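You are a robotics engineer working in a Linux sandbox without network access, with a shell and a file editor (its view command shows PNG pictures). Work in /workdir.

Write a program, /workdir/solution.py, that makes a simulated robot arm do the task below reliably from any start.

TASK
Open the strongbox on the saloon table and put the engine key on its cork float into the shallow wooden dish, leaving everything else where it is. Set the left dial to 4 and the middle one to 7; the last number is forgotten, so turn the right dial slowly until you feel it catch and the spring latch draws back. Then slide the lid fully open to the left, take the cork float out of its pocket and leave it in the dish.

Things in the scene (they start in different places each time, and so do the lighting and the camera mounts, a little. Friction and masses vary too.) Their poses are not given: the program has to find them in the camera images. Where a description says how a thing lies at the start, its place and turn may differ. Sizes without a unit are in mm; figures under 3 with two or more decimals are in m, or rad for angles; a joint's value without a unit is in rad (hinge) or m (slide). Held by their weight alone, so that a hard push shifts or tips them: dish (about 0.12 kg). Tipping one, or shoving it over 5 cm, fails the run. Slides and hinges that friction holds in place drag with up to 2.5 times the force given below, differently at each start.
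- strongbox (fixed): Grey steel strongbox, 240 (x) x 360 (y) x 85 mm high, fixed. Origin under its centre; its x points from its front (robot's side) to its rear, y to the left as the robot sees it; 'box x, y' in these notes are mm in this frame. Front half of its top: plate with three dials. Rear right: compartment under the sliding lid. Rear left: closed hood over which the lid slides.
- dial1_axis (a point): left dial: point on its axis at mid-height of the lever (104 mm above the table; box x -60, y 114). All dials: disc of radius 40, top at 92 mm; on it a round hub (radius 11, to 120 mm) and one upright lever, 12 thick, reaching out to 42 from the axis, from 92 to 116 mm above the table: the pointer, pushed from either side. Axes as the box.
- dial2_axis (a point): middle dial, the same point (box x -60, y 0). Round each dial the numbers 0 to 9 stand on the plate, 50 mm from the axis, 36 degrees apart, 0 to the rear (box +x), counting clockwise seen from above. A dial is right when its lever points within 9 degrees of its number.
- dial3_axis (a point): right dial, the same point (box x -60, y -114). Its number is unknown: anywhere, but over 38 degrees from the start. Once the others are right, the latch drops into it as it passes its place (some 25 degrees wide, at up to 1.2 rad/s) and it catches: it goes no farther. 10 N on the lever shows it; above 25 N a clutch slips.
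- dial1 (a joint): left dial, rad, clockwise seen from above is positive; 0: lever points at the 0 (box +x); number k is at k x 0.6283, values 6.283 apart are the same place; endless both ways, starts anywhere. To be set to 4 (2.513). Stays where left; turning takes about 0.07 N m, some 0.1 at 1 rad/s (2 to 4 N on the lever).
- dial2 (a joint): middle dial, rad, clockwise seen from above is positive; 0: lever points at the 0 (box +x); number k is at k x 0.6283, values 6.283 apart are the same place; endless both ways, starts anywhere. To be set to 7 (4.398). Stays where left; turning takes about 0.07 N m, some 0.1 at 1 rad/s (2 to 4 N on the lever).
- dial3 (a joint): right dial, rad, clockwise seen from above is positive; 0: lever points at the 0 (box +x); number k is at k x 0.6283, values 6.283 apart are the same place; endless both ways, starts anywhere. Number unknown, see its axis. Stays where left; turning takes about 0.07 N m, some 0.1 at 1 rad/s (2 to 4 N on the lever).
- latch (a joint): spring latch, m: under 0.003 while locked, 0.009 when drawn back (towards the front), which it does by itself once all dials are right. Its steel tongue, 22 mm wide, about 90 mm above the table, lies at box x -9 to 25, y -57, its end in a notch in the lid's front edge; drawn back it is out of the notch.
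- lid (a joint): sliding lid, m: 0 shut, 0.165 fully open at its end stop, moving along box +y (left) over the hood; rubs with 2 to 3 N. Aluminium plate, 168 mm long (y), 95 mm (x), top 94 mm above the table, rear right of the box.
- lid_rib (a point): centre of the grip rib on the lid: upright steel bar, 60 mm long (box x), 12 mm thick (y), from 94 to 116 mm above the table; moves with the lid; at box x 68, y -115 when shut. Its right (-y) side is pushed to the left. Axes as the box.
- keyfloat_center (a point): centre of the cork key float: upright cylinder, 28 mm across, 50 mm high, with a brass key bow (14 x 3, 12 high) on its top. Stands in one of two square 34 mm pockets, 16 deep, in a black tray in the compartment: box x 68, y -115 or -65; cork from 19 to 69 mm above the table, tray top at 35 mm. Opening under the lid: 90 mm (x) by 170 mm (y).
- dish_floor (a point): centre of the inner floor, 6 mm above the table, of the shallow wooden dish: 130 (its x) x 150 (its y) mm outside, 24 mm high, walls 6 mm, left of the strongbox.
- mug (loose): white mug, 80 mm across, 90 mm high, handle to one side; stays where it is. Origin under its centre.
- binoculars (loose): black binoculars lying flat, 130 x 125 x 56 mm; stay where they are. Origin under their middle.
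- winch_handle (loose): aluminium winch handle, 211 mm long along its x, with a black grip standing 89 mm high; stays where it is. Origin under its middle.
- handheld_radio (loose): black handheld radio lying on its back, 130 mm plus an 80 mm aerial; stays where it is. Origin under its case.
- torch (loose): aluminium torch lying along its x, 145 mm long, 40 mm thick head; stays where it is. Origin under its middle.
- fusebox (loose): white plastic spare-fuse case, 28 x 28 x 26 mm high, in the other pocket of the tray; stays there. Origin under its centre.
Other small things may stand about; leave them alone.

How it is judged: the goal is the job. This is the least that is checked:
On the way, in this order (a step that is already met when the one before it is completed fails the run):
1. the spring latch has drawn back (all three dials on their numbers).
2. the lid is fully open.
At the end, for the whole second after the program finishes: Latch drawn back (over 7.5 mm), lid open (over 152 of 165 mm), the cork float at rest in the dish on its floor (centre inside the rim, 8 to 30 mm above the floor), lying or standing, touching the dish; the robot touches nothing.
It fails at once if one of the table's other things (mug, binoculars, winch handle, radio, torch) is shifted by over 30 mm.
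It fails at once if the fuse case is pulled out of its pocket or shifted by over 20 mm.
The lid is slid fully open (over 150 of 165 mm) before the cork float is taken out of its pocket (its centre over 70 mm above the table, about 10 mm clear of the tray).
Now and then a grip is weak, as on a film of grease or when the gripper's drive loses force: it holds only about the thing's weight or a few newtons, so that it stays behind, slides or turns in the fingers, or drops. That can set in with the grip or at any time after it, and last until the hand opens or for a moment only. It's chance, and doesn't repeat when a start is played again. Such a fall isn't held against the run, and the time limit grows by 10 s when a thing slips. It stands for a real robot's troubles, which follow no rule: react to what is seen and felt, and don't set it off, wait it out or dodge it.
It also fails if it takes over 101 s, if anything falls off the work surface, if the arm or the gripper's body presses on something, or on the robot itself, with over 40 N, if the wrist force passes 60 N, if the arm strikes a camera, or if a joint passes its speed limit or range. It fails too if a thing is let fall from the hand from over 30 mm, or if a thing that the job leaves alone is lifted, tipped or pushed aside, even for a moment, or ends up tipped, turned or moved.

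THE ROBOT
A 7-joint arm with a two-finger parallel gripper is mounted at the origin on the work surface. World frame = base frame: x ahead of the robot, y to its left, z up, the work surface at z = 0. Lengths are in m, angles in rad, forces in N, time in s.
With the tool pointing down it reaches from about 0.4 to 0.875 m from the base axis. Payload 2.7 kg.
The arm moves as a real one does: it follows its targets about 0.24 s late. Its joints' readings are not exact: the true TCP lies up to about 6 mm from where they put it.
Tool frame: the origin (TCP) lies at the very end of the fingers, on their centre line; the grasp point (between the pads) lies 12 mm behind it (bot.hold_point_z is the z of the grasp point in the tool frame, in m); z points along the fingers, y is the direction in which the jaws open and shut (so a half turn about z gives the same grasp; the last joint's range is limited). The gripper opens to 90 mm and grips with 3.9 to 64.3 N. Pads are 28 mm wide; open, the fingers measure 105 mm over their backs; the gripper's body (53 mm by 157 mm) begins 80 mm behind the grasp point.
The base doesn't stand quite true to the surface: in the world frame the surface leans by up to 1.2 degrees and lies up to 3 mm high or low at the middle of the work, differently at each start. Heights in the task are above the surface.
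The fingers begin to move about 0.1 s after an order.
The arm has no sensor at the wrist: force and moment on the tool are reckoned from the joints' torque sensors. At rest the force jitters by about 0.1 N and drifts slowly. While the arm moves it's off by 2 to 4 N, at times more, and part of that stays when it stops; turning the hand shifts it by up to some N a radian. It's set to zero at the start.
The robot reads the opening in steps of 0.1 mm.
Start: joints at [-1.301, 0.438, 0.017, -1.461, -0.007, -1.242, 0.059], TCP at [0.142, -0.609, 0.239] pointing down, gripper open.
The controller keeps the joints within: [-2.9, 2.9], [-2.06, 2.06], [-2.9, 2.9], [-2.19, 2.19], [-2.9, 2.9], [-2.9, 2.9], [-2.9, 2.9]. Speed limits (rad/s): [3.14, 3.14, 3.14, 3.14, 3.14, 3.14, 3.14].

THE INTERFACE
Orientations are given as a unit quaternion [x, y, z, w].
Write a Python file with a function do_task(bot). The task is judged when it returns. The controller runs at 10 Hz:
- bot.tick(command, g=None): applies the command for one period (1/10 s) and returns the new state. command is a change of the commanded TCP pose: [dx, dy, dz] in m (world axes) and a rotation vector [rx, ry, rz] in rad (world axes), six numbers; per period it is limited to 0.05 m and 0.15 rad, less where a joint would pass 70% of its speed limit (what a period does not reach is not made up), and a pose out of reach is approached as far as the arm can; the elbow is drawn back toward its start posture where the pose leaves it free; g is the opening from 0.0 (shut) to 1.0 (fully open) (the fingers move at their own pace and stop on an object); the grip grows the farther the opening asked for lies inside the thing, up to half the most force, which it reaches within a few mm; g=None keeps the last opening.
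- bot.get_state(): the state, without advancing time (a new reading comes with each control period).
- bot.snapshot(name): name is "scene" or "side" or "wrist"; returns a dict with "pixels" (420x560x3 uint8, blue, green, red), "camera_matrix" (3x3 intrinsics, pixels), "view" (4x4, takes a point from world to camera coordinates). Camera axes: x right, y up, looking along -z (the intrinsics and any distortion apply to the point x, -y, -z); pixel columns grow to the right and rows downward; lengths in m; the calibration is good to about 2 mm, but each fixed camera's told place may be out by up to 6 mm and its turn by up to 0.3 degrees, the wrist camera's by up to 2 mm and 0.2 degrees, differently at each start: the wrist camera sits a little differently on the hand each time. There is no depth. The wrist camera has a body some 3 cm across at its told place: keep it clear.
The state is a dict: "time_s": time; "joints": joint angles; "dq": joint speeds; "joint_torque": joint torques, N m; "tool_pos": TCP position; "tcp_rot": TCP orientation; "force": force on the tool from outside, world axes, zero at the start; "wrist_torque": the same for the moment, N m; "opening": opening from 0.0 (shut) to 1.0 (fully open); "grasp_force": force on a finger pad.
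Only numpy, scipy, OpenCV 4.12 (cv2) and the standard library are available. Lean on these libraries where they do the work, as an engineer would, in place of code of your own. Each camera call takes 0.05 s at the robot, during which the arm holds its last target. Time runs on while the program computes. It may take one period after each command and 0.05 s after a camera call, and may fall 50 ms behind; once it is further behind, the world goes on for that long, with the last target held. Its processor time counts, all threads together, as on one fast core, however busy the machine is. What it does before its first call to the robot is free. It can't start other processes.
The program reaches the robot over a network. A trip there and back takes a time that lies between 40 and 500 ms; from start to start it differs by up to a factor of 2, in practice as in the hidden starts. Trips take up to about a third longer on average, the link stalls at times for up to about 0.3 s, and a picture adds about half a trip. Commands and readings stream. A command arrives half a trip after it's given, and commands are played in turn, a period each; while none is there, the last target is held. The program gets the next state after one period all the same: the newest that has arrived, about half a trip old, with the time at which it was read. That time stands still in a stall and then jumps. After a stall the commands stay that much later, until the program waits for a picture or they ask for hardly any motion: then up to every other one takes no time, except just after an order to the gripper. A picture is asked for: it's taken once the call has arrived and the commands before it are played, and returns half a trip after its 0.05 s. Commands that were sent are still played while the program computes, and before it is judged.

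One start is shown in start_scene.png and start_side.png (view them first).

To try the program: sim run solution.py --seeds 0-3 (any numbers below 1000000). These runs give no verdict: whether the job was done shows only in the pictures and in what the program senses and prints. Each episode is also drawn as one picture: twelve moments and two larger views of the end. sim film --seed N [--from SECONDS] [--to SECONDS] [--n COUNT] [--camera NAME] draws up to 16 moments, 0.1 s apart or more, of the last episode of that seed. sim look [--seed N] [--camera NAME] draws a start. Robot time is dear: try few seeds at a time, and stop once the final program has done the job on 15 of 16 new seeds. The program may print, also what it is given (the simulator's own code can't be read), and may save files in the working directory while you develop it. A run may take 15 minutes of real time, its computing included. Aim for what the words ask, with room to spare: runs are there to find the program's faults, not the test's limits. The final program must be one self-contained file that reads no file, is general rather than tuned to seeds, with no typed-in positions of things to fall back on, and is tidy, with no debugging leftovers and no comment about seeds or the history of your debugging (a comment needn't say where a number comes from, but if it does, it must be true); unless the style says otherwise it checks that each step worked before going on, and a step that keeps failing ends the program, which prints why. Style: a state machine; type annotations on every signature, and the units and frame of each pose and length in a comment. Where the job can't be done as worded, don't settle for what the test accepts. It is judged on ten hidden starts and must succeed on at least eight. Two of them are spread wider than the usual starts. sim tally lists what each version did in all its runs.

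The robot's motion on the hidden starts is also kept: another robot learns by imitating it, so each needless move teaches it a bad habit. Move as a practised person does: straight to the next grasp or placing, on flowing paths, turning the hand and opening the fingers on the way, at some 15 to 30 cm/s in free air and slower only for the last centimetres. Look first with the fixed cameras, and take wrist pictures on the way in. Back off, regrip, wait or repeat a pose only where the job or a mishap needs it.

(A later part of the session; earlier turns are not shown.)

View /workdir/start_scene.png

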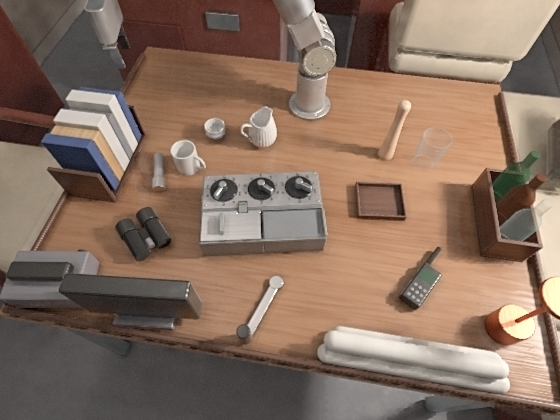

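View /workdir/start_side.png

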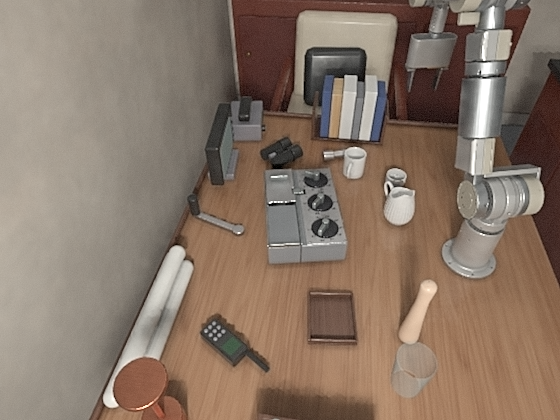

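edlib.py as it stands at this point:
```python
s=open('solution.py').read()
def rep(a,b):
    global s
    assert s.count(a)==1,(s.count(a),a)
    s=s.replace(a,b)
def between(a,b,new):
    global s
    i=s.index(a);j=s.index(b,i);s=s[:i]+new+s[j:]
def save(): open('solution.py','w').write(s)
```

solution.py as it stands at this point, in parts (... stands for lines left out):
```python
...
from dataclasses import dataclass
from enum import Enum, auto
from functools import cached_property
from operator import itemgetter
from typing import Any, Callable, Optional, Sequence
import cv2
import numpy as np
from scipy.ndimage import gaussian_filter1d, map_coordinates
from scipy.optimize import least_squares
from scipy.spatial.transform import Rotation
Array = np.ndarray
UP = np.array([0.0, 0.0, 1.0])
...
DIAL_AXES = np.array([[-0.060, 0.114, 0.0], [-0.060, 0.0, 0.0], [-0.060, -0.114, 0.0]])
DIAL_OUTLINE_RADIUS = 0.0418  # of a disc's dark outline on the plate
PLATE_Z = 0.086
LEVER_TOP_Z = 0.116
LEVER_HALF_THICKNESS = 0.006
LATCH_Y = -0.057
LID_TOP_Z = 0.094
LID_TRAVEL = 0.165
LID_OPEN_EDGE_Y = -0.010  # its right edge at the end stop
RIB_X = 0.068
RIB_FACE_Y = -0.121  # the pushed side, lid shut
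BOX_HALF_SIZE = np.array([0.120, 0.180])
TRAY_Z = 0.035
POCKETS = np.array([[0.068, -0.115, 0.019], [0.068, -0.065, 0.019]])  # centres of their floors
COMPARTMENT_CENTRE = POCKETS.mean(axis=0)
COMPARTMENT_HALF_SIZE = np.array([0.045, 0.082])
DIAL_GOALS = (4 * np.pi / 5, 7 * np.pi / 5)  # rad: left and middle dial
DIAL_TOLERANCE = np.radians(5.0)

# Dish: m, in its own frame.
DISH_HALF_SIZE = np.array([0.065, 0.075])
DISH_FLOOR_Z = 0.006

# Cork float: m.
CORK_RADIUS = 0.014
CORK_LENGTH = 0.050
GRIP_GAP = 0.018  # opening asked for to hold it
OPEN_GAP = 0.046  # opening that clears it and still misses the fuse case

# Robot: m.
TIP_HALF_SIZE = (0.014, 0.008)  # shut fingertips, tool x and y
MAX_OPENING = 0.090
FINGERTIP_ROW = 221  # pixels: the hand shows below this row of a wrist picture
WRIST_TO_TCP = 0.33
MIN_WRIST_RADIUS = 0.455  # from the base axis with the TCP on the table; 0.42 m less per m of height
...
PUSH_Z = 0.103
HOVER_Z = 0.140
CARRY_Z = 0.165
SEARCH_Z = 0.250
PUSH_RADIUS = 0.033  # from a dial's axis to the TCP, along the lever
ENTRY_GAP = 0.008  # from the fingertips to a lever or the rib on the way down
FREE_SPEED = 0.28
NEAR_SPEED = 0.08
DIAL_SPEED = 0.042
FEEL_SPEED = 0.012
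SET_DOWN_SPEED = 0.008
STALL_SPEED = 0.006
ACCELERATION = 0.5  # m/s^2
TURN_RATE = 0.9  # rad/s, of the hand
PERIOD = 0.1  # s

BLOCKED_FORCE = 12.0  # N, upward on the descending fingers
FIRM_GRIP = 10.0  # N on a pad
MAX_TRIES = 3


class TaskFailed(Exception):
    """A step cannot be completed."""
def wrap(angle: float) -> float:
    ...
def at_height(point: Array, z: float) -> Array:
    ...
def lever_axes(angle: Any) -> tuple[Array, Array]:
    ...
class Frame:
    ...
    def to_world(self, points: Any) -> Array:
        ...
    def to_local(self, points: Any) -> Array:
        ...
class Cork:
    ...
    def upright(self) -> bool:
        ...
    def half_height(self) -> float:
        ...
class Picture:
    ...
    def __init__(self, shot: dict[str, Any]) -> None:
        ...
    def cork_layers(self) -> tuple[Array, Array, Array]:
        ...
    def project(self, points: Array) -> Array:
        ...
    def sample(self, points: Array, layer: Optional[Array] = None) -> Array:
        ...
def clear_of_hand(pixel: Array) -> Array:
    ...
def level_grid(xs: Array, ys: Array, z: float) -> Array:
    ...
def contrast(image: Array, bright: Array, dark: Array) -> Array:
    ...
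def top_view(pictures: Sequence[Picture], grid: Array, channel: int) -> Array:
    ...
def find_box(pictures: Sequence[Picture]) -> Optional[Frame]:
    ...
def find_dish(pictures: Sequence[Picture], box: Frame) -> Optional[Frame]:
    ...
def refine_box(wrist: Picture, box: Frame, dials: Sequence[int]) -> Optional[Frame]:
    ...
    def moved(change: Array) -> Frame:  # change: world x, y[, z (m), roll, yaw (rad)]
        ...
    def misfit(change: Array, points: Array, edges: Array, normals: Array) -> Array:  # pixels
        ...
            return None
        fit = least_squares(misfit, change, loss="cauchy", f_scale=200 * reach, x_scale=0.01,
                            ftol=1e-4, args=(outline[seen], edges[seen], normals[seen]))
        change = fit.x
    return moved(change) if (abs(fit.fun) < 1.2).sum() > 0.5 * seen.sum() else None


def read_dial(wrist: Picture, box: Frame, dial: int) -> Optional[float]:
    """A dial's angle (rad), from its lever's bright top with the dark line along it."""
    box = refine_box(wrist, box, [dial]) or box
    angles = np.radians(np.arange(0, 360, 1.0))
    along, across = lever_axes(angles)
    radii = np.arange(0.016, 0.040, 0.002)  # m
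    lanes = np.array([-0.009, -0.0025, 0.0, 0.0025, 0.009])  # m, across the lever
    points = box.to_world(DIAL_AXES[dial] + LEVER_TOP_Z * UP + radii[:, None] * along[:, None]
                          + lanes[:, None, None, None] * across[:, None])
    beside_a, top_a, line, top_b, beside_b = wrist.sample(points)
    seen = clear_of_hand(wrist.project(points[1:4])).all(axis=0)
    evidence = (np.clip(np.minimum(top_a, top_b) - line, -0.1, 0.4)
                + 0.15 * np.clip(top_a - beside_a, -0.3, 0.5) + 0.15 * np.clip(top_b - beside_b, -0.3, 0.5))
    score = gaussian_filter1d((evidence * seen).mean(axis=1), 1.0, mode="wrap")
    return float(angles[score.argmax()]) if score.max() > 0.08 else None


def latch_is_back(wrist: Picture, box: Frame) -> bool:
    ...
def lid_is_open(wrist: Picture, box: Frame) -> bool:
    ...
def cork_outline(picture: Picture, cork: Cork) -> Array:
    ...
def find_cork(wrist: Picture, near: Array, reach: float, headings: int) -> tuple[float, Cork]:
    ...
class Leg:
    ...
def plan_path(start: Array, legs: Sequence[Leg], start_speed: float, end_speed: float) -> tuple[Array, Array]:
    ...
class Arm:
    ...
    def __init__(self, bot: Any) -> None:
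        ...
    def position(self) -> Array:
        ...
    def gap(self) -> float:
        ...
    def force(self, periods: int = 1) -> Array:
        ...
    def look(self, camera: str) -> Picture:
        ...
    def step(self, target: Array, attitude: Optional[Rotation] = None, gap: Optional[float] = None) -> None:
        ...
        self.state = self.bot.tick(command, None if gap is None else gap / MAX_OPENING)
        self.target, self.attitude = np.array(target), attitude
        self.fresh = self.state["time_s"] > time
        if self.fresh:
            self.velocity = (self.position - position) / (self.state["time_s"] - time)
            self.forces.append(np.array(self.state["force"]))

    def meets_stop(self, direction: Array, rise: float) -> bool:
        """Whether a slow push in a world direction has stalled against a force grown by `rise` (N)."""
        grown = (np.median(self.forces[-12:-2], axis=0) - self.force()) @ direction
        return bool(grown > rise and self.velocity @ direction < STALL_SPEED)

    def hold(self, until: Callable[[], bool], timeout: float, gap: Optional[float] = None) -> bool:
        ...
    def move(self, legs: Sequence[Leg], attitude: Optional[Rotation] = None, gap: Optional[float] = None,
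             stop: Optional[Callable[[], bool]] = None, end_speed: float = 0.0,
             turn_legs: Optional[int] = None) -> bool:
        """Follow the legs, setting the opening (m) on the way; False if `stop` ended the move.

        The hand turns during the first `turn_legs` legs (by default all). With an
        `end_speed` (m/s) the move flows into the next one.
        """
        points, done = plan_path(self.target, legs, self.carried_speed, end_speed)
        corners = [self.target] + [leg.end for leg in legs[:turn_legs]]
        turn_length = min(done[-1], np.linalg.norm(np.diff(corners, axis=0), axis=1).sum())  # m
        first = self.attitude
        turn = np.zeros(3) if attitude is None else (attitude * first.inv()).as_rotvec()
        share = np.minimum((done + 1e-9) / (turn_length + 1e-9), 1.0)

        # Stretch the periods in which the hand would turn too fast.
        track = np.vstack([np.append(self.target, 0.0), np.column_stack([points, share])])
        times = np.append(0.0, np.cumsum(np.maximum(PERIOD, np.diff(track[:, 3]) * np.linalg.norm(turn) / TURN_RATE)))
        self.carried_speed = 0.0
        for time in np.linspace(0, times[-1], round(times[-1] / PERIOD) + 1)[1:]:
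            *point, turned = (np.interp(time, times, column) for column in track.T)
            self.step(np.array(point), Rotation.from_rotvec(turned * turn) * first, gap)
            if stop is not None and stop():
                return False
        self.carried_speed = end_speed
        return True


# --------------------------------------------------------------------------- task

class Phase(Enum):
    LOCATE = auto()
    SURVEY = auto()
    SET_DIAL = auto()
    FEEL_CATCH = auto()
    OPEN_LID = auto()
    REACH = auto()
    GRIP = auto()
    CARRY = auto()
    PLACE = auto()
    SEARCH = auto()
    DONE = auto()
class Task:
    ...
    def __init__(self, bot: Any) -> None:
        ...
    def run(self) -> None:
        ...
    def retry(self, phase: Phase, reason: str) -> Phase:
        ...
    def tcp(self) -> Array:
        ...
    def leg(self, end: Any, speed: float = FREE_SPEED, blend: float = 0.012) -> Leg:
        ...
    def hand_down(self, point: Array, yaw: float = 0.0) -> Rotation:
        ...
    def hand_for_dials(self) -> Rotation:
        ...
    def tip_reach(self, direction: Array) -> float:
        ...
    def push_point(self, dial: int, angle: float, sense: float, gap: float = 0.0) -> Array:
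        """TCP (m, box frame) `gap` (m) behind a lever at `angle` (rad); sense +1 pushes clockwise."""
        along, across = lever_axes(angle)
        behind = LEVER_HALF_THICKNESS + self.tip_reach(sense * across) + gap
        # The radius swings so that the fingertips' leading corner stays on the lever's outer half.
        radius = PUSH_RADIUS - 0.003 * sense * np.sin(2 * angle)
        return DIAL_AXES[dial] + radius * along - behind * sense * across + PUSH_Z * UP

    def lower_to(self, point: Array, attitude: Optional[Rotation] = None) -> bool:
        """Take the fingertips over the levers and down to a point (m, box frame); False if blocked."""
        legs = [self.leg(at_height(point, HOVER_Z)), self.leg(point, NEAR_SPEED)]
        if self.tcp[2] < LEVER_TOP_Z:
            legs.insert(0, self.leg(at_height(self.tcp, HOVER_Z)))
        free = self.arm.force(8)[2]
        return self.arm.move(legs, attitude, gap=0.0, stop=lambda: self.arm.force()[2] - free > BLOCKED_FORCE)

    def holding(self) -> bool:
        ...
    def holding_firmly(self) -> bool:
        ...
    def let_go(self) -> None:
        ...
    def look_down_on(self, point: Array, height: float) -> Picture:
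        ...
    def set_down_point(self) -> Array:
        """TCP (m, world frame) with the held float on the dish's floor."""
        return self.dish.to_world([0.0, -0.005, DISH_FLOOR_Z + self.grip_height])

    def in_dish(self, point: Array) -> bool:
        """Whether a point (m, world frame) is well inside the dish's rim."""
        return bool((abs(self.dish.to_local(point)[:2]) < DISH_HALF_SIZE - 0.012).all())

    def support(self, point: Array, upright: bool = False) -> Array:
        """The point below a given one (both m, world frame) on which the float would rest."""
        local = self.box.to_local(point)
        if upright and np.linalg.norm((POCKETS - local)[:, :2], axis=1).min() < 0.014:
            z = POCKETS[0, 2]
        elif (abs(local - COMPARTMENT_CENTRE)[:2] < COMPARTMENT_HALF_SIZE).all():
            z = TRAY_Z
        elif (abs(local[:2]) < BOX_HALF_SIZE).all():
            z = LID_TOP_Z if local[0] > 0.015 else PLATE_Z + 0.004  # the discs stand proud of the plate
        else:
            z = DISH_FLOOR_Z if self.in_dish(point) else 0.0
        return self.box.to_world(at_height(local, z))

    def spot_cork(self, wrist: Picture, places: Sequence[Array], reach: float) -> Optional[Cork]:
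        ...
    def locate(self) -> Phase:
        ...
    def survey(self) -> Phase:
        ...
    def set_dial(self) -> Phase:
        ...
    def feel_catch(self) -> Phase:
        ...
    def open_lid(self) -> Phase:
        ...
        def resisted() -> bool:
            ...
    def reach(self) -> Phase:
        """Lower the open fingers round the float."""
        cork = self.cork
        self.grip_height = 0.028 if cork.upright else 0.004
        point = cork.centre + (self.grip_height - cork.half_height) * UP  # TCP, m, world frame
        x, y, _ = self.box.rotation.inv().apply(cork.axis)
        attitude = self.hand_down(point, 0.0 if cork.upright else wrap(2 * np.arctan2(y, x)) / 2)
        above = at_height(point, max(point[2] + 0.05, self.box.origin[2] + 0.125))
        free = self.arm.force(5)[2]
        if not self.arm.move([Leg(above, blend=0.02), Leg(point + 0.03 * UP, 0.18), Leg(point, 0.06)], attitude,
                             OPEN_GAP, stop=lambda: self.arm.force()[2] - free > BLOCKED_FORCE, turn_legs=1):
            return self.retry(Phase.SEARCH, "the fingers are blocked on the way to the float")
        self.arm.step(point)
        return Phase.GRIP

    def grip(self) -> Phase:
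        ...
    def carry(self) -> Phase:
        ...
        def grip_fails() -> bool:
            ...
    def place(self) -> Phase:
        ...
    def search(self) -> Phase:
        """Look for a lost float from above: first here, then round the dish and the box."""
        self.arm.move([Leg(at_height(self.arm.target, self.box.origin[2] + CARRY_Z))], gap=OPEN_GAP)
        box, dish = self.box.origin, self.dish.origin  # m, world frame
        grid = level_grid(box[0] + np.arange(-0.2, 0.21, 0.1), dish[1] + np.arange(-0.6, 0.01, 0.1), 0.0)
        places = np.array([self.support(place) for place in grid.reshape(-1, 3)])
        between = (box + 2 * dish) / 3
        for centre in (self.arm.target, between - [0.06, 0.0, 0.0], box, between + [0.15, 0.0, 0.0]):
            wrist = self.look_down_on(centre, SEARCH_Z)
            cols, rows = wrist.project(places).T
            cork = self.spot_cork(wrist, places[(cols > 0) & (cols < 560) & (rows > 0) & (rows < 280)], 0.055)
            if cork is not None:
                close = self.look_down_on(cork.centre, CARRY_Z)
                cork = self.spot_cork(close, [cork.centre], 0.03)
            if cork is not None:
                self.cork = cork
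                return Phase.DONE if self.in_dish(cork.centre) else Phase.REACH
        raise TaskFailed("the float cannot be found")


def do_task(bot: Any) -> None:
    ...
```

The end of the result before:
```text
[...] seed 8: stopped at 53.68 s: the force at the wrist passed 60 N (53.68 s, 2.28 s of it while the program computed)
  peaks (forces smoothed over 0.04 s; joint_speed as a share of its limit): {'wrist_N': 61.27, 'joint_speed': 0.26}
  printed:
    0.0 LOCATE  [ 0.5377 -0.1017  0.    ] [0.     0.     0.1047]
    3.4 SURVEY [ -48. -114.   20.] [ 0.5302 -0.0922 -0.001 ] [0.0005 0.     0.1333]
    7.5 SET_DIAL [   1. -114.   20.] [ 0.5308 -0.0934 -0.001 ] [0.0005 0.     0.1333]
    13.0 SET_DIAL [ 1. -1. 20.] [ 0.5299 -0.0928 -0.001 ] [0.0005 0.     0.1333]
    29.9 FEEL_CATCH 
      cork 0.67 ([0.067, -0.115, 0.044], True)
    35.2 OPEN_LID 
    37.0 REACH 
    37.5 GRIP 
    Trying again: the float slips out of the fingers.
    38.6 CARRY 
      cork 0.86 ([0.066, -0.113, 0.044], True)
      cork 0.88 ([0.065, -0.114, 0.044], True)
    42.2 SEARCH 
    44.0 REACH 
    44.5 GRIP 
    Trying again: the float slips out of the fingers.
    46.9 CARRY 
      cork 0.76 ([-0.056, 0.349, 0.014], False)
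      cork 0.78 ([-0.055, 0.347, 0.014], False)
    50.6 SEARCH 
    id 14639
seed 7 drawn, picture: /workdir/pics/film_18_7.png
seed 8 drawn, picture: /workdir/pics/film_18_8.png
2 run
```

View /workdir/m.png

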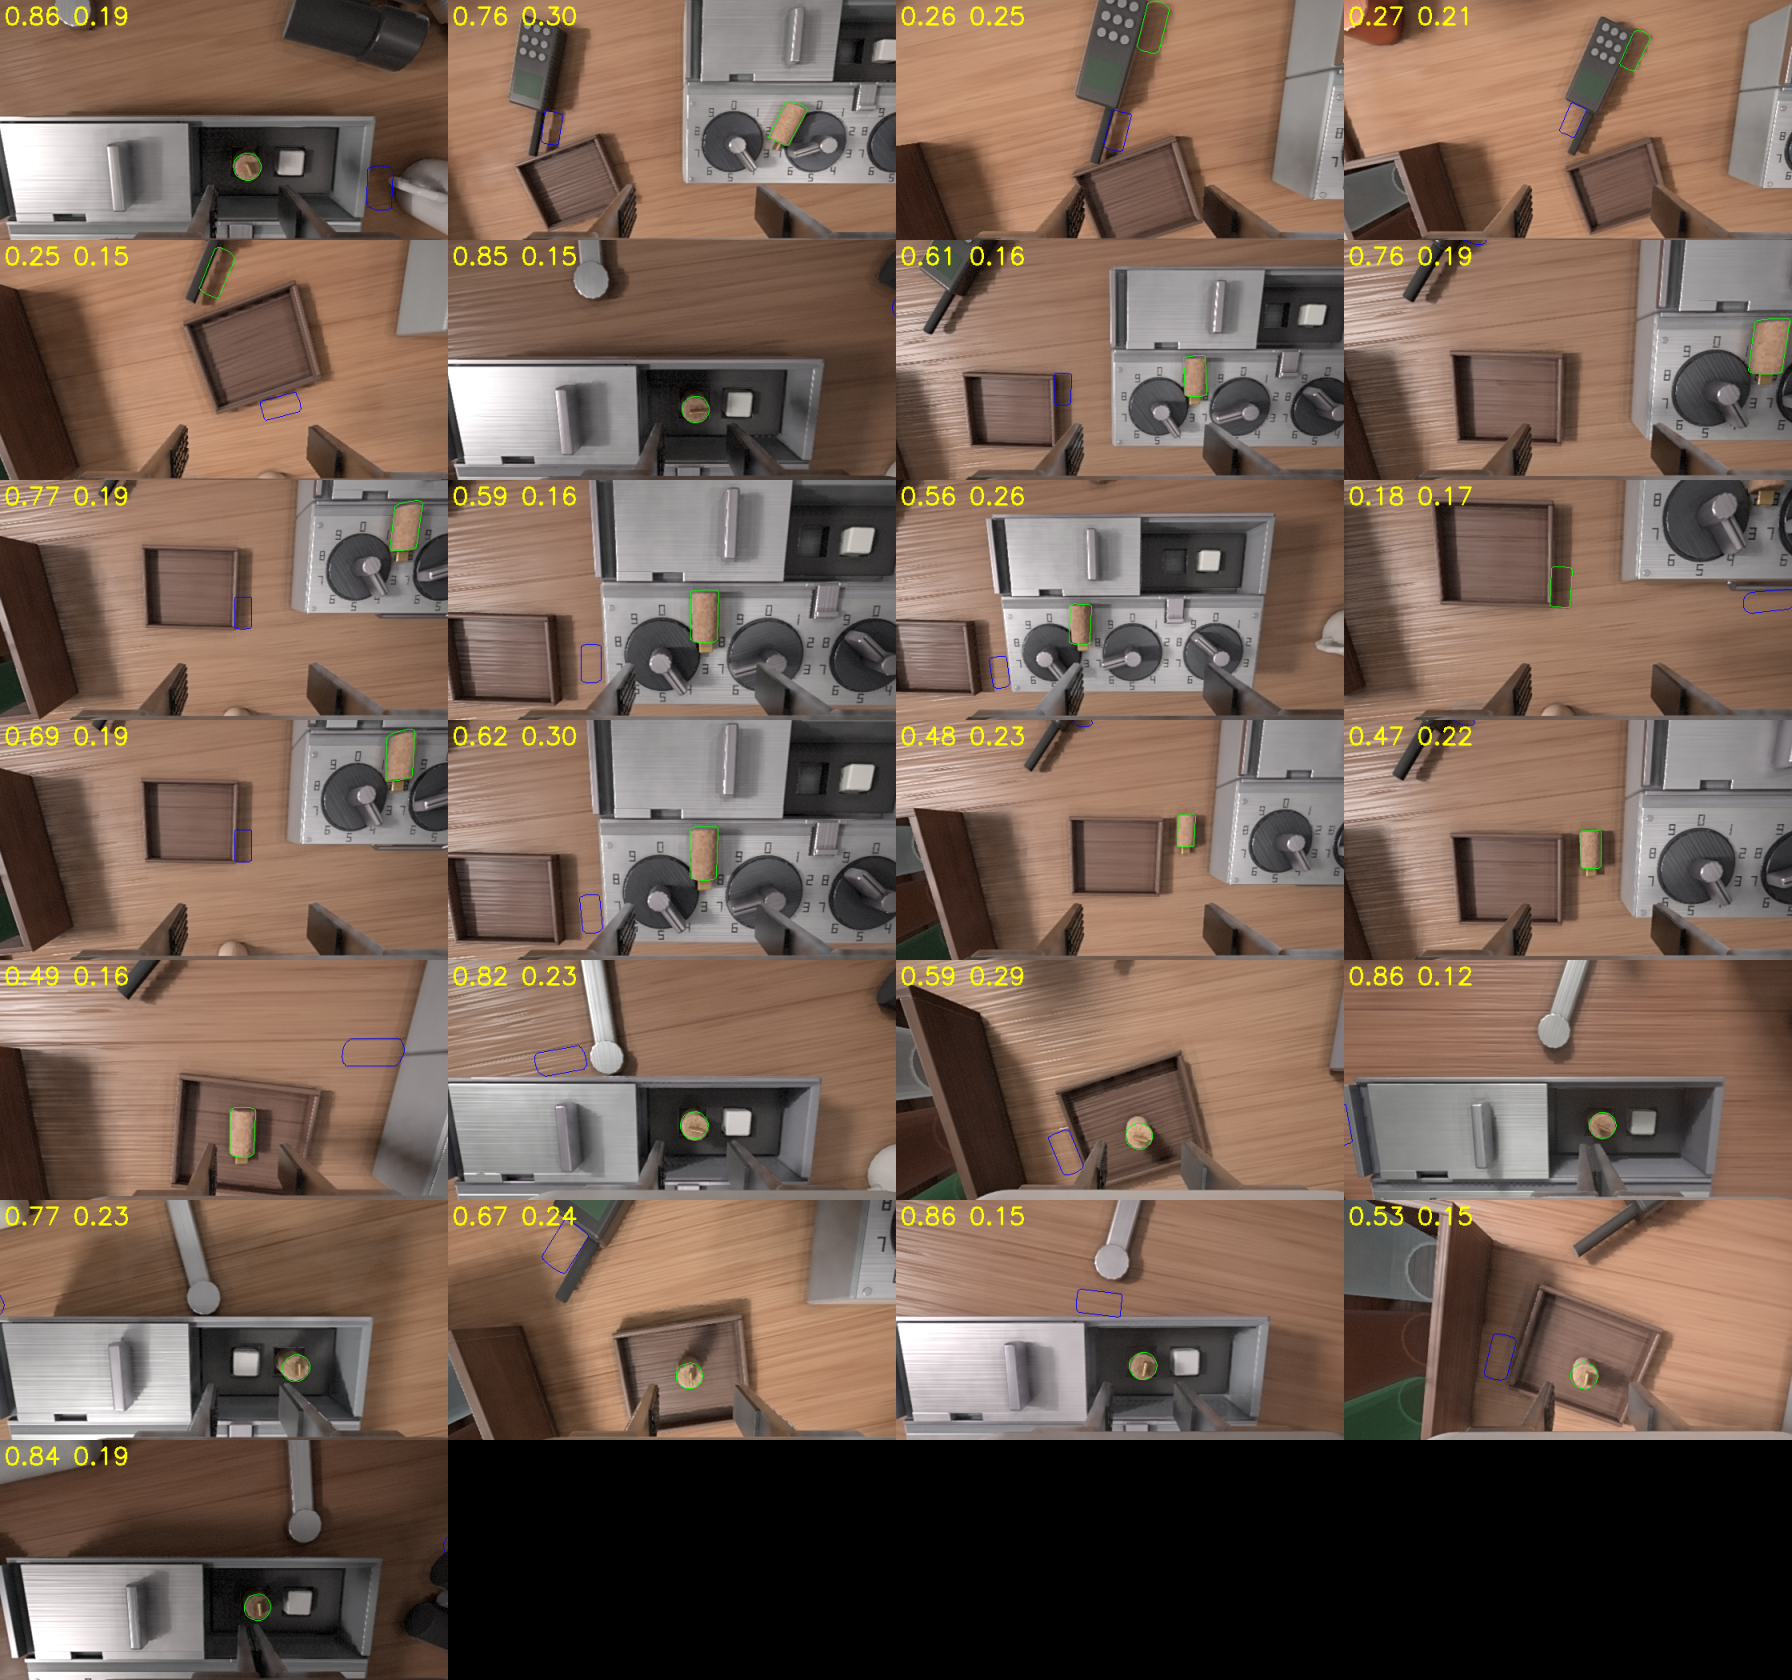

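```bash
cd /workdir; cp data/run_14639.pkl data/drop_8.pkl; cp data/run_96165.pkl data/drop_7.pkl; python3 -c "
from solution import *
import pickle
a=[]
for k in (7,8):
    d=pickle.load(open(f'data/drop_{k}.pkl','rb'))
    for p in [p for p in d['pics'] if p['name']=='wrist'][-2:]:
        D=Frame(p['dish'][0],Rotation.from_quat(p['dish'][1]));im=p['pixels'].copy()
        cv2.polylines(im,[np.int32(Picture(p).project(D.to_world(np.array([[1,1,1],[1,-1,1],[-1,-1,1],[-1,1,1]])*[.065,.075,.024])))],True,(0,255,0));a.append(im)
for l in d['log'][-10:]: print(l[0][2].round(4),l[2]['tool_pos'].round(4),l[2]['force'].round(1))
cv2.imwrite('m.png',np.vstack([np.hstack(a[:2]),np.hstack(a[2:])]))
"
```

View /workdir/m.png

```text
-0.0154 [0.4169 0.2422 0.1279] [ 2.3 -0.8  0. ]
-0.0175 [0.4194 0.2426 0.1233] [3.4 4.2 1.7]
-0.0176 [0.4224 0.243  0.1158] [ 0.7  0.3 -0.3]
-0.0173 [0.4269 0.2455 0.1057] [2.  0.8 0.2]
-0.0137 [0.429  0.2471 0.0918] [1.5 1.5 0.1]
-0.0091 [0.4301 0.245  0.0757] [ 2.6  2.  -0.9]
-0.0062 [0.4304 0.2439 0.0593] [ 0.8  1.4 -2.6]
-0.0059 [0.4302 0.2439 0.0446] [1.4 0.9 0. ]
-0.0057 [0.4297 0.2441 0.0329] [ 0.8  0.4 -2.3]
-0.0024 [0.4297 0.2441 0.0241] [-0.5  1.8  0.2]
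```

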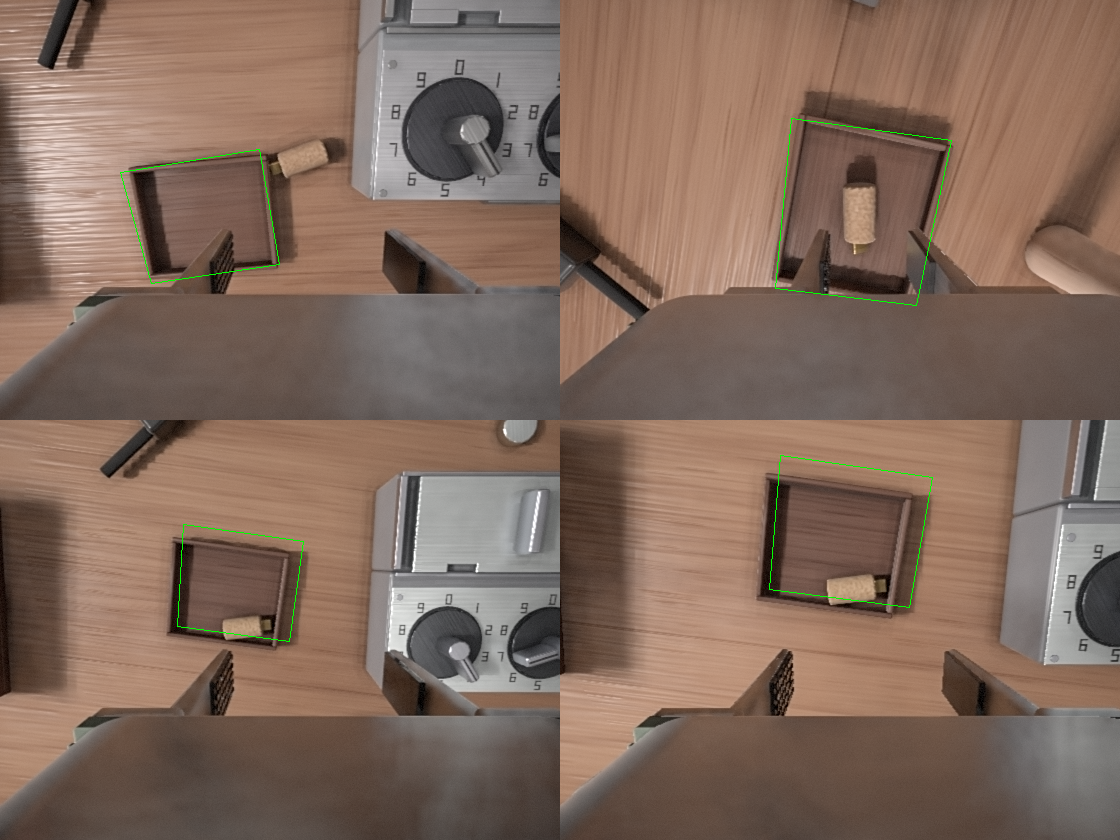

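```bash
cd /workdir; python3 - <<'E'
from edlib import *
rep('''def read_dial(''','''def refine_dish(wrist: Picture, dish: Frame) -> Frame:
    """Fit the dish's frame to both edges of its rim in a wrist picture taken from above it."""
    shifts = level_grid(*[np.arange(-0.024, 0.0241, 0.001)] * 2, 0.0).reshape(-1, 1, 3)  # m, world axes
    best_score, best = 0.0, dish
    for yaw in np.radians(np.arange(-9, 9.1, 1.5)):
        turned = Frame(dish.origin, dish.rotation * Rotation.from_euler("z", yaw))
        scores = np.zeros(len(shifts))
        for outward, along in zip(*lever_axes(np.arange(4) * np.pi / 2)):
            side = (outward + np.linspace(-0.8, 0.8, 5)[:, None] * along) * np.append(DISH_HALF_SIZE, 0.0)
            inside, rim, outside = (wrist.sample(turned.to_world(side + DISH_RIM_Z * UP + out * outward) + shifts)
                                    for out in (-0.008, -0.003, 0.002))
            scores += (np.minimum(abs(outside - rim), 0.25) + np.clip(rim - inside, 0.0, 0.25)).mean(axis=1)
        if scores.max() > best_score:
            best_score, best = scores.max(), Frame(dish.origin + shifts[scores.argmax(), 0], turned.rotation)
    return best


def read_dial(''')
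rep("DISH_FLOOR_Z = 0.006\n","DISH_FLOOR_Z = 0.006\nDISH_RIM_Z = 0.024\n")
rep("is well inside the dish's rim","is inside the dish's rim")
rep("DISH_HALF_SIZE - 0.012","DISH_HALF_SIZE - 0.008")
rep('''                cork = self.spot_cork(close''','''                if np.linalg.norm((cork.centre - dish)[:2]) < 0.11:
                    self.dish = refine_dish(close, self.dish)
                cork = self.spot_cork(close''')
rep("if upright and np.linalg.norm((POCKETS - local)[:, :2], axis=1).min() < 0.014:","if upright and self.in_pocket(point):")
rep('''    def support(self''','''    def in_pocket(self, point: Array) -> bool:
        """Whether a point (m, world frame) is over one of the tray's pockets."""
        return bool(np.linalg.norm((POCKETS - self.box.to_local(point))[:, :2], axis=1).min() < 0.014)

    def support(self''')
between("        above = at_height(point, max(","        self.arm.step(point)",'''        near, speed = point + 0.03 * UP, 0.06  # where the last stretch begins (m, world frame); m/s
        if not (cork.upright and self.in_pocket(point)):  # feel the way past whatever it fell against
            around = point + 0.04 * lever_axes(np.arange(8) * np.pi / 4)[0]
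            near[2], speed = max(near[2], *(self.support(p)[2] + 0.012 for p in around)), FEEL_SPEED
        above = at_height(point, max(near[2] + 0.02, self.box.origin[2] + 0.125))
        if not self.arm.descend([Leg(above, blend=0.02), Leg(near, 0.18, 0.004), Leg(point, speed)],
                                attitude, OPEN_GAP, turn_legs=1):
            return self.retry(Phase.SEARCH, "the fingers are blocked on the way to the float")
''')
rep('''        free = self.arm.force(8)[2]
        return self.arm.move(legs, attitude, gap=0.0, stop=lambda: self.arm.force()[2] - free > BLOCKED_FORCE)
''','''        return self.arm.descend(legs, attitude, 0.0)
''')
rep("def lower_to(self, point: Array, attitude: Optional[Rotation] = None)","def lower_to(self, point: Array, attitude: Rotation)")
rep('''        self.carried_speed = end_speed
        return True
''','''        self.carried_speed = end_speed
        return True

    def descend(self, legs: Sequence[Leg], attitude: Rotation, gap: float, turn_legs: Optional[int] = None) -> bool:
        """A move that ends downward, with an opening (m); eases off and is False if the fingers strike something."""
        def blocked() -> bool:
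            going_down = self.target[2] < self.position[2] - 0.001
            return bool(going_down and self.force_rise(-UP) > BLOCKED_FORCE)

        if self.move(legs, attitude, gap, blocked, turn_legs=turn_legs):
            return True
        self.step(self.position + 0.003 * UP)
        return False
''')
between("    def meets_stop","    def hold(",'''    def force_rise(self, direction: Array) -> float:
        """By how much (N) the force against a world direction has grown within the last second."""
        return float((np.median(self.forces[-12:-2], axis=0) - self.force()) @ direction)

    def meets_stop(self, direction: Array, rise: float) -> bool:
        """Whether a slow push in a world direction has stalled against a force grown by `rise` (N)."""
        return bool(self.force_rise(direction) > rise and self.velocity @ direction < STALL_SPEED)

''')
rep("going_down = self.target[2] < self.position[2] - 0.001\n            return bool(going_down and","over_goal = np.linalg.norm((self.target - legs[-1].end)[:2]) < 0.001\n            return bool(over_goal and")
rep("BLOCKED_FORCE = 12.0","BLOCKED_FORCE = 10.0")
save()
E
python3 -c "
from solution import *
import pickle,time,glob
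a=[]
for f in sorted(glob.glob('data/drop_*')+glob.glob('keep/*')):
    d=pickle.load(open(f,'rb'))
    for p in [p for p in d['pics'] if p['name']=='wrist' and p['phase'] in('SEARCH','PLACE')]:
        D=Frame(p['dish'][0],Rotation.from_quat(p['dish'][1]));im=p['pixels'].copy();w=Picture(p)
        if np.linalg.norm((w.eye-D.origin)[:2])>.14 or w.eye[2]>.4: continue
        t=time.time();E=refine_dish(w,D);print((E.origin-D.origin).round(3),time.time()-t)
        cv2.polylines(im,[np.int32(w.project(E.to_world(np.array([[1,1,1],[1,-1,1],[-1,-1,1],[-1,1,1]])*[.065,.075,.024])))],True,(0,255,0));a.append(im[:300,60:460])
a+=[a[0]*0]*(-len(a)%4)
cv2.imwrite('m.png',np.vstack([np.hstack(a[i:i+4]) for i in range(0,len(a),4)]))
"
```

View /workdir/m.png

```text
[-0.005 -0.002  0.   ] 0.15337681770324707
[-0.005 -0.003  0.   ] 0.15825676918029785
[-0.005  0.011  0.   ] 0.15167546272277832
[-0.01   0.002  0.   ] 0.152435302734375
[-0.01  -0.003  0.   ] 0.1538558006286621
[-0.012 -0.007  0.   ] 0.15061235427856445
[-0.001 -0.002  0.   ] 0.15118050575256348
[0. 0. 0.] 0.15292716026306152
[-0.015  0.018  0.   ] 0.14945268630981445
[0.009 0.    0.   ] 0.15332865715026855
[-0.01  -0.011  0.   ] 0.14620661735534668
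[ 0.01  -0.002  0.   ] 0.15126848220825195
```

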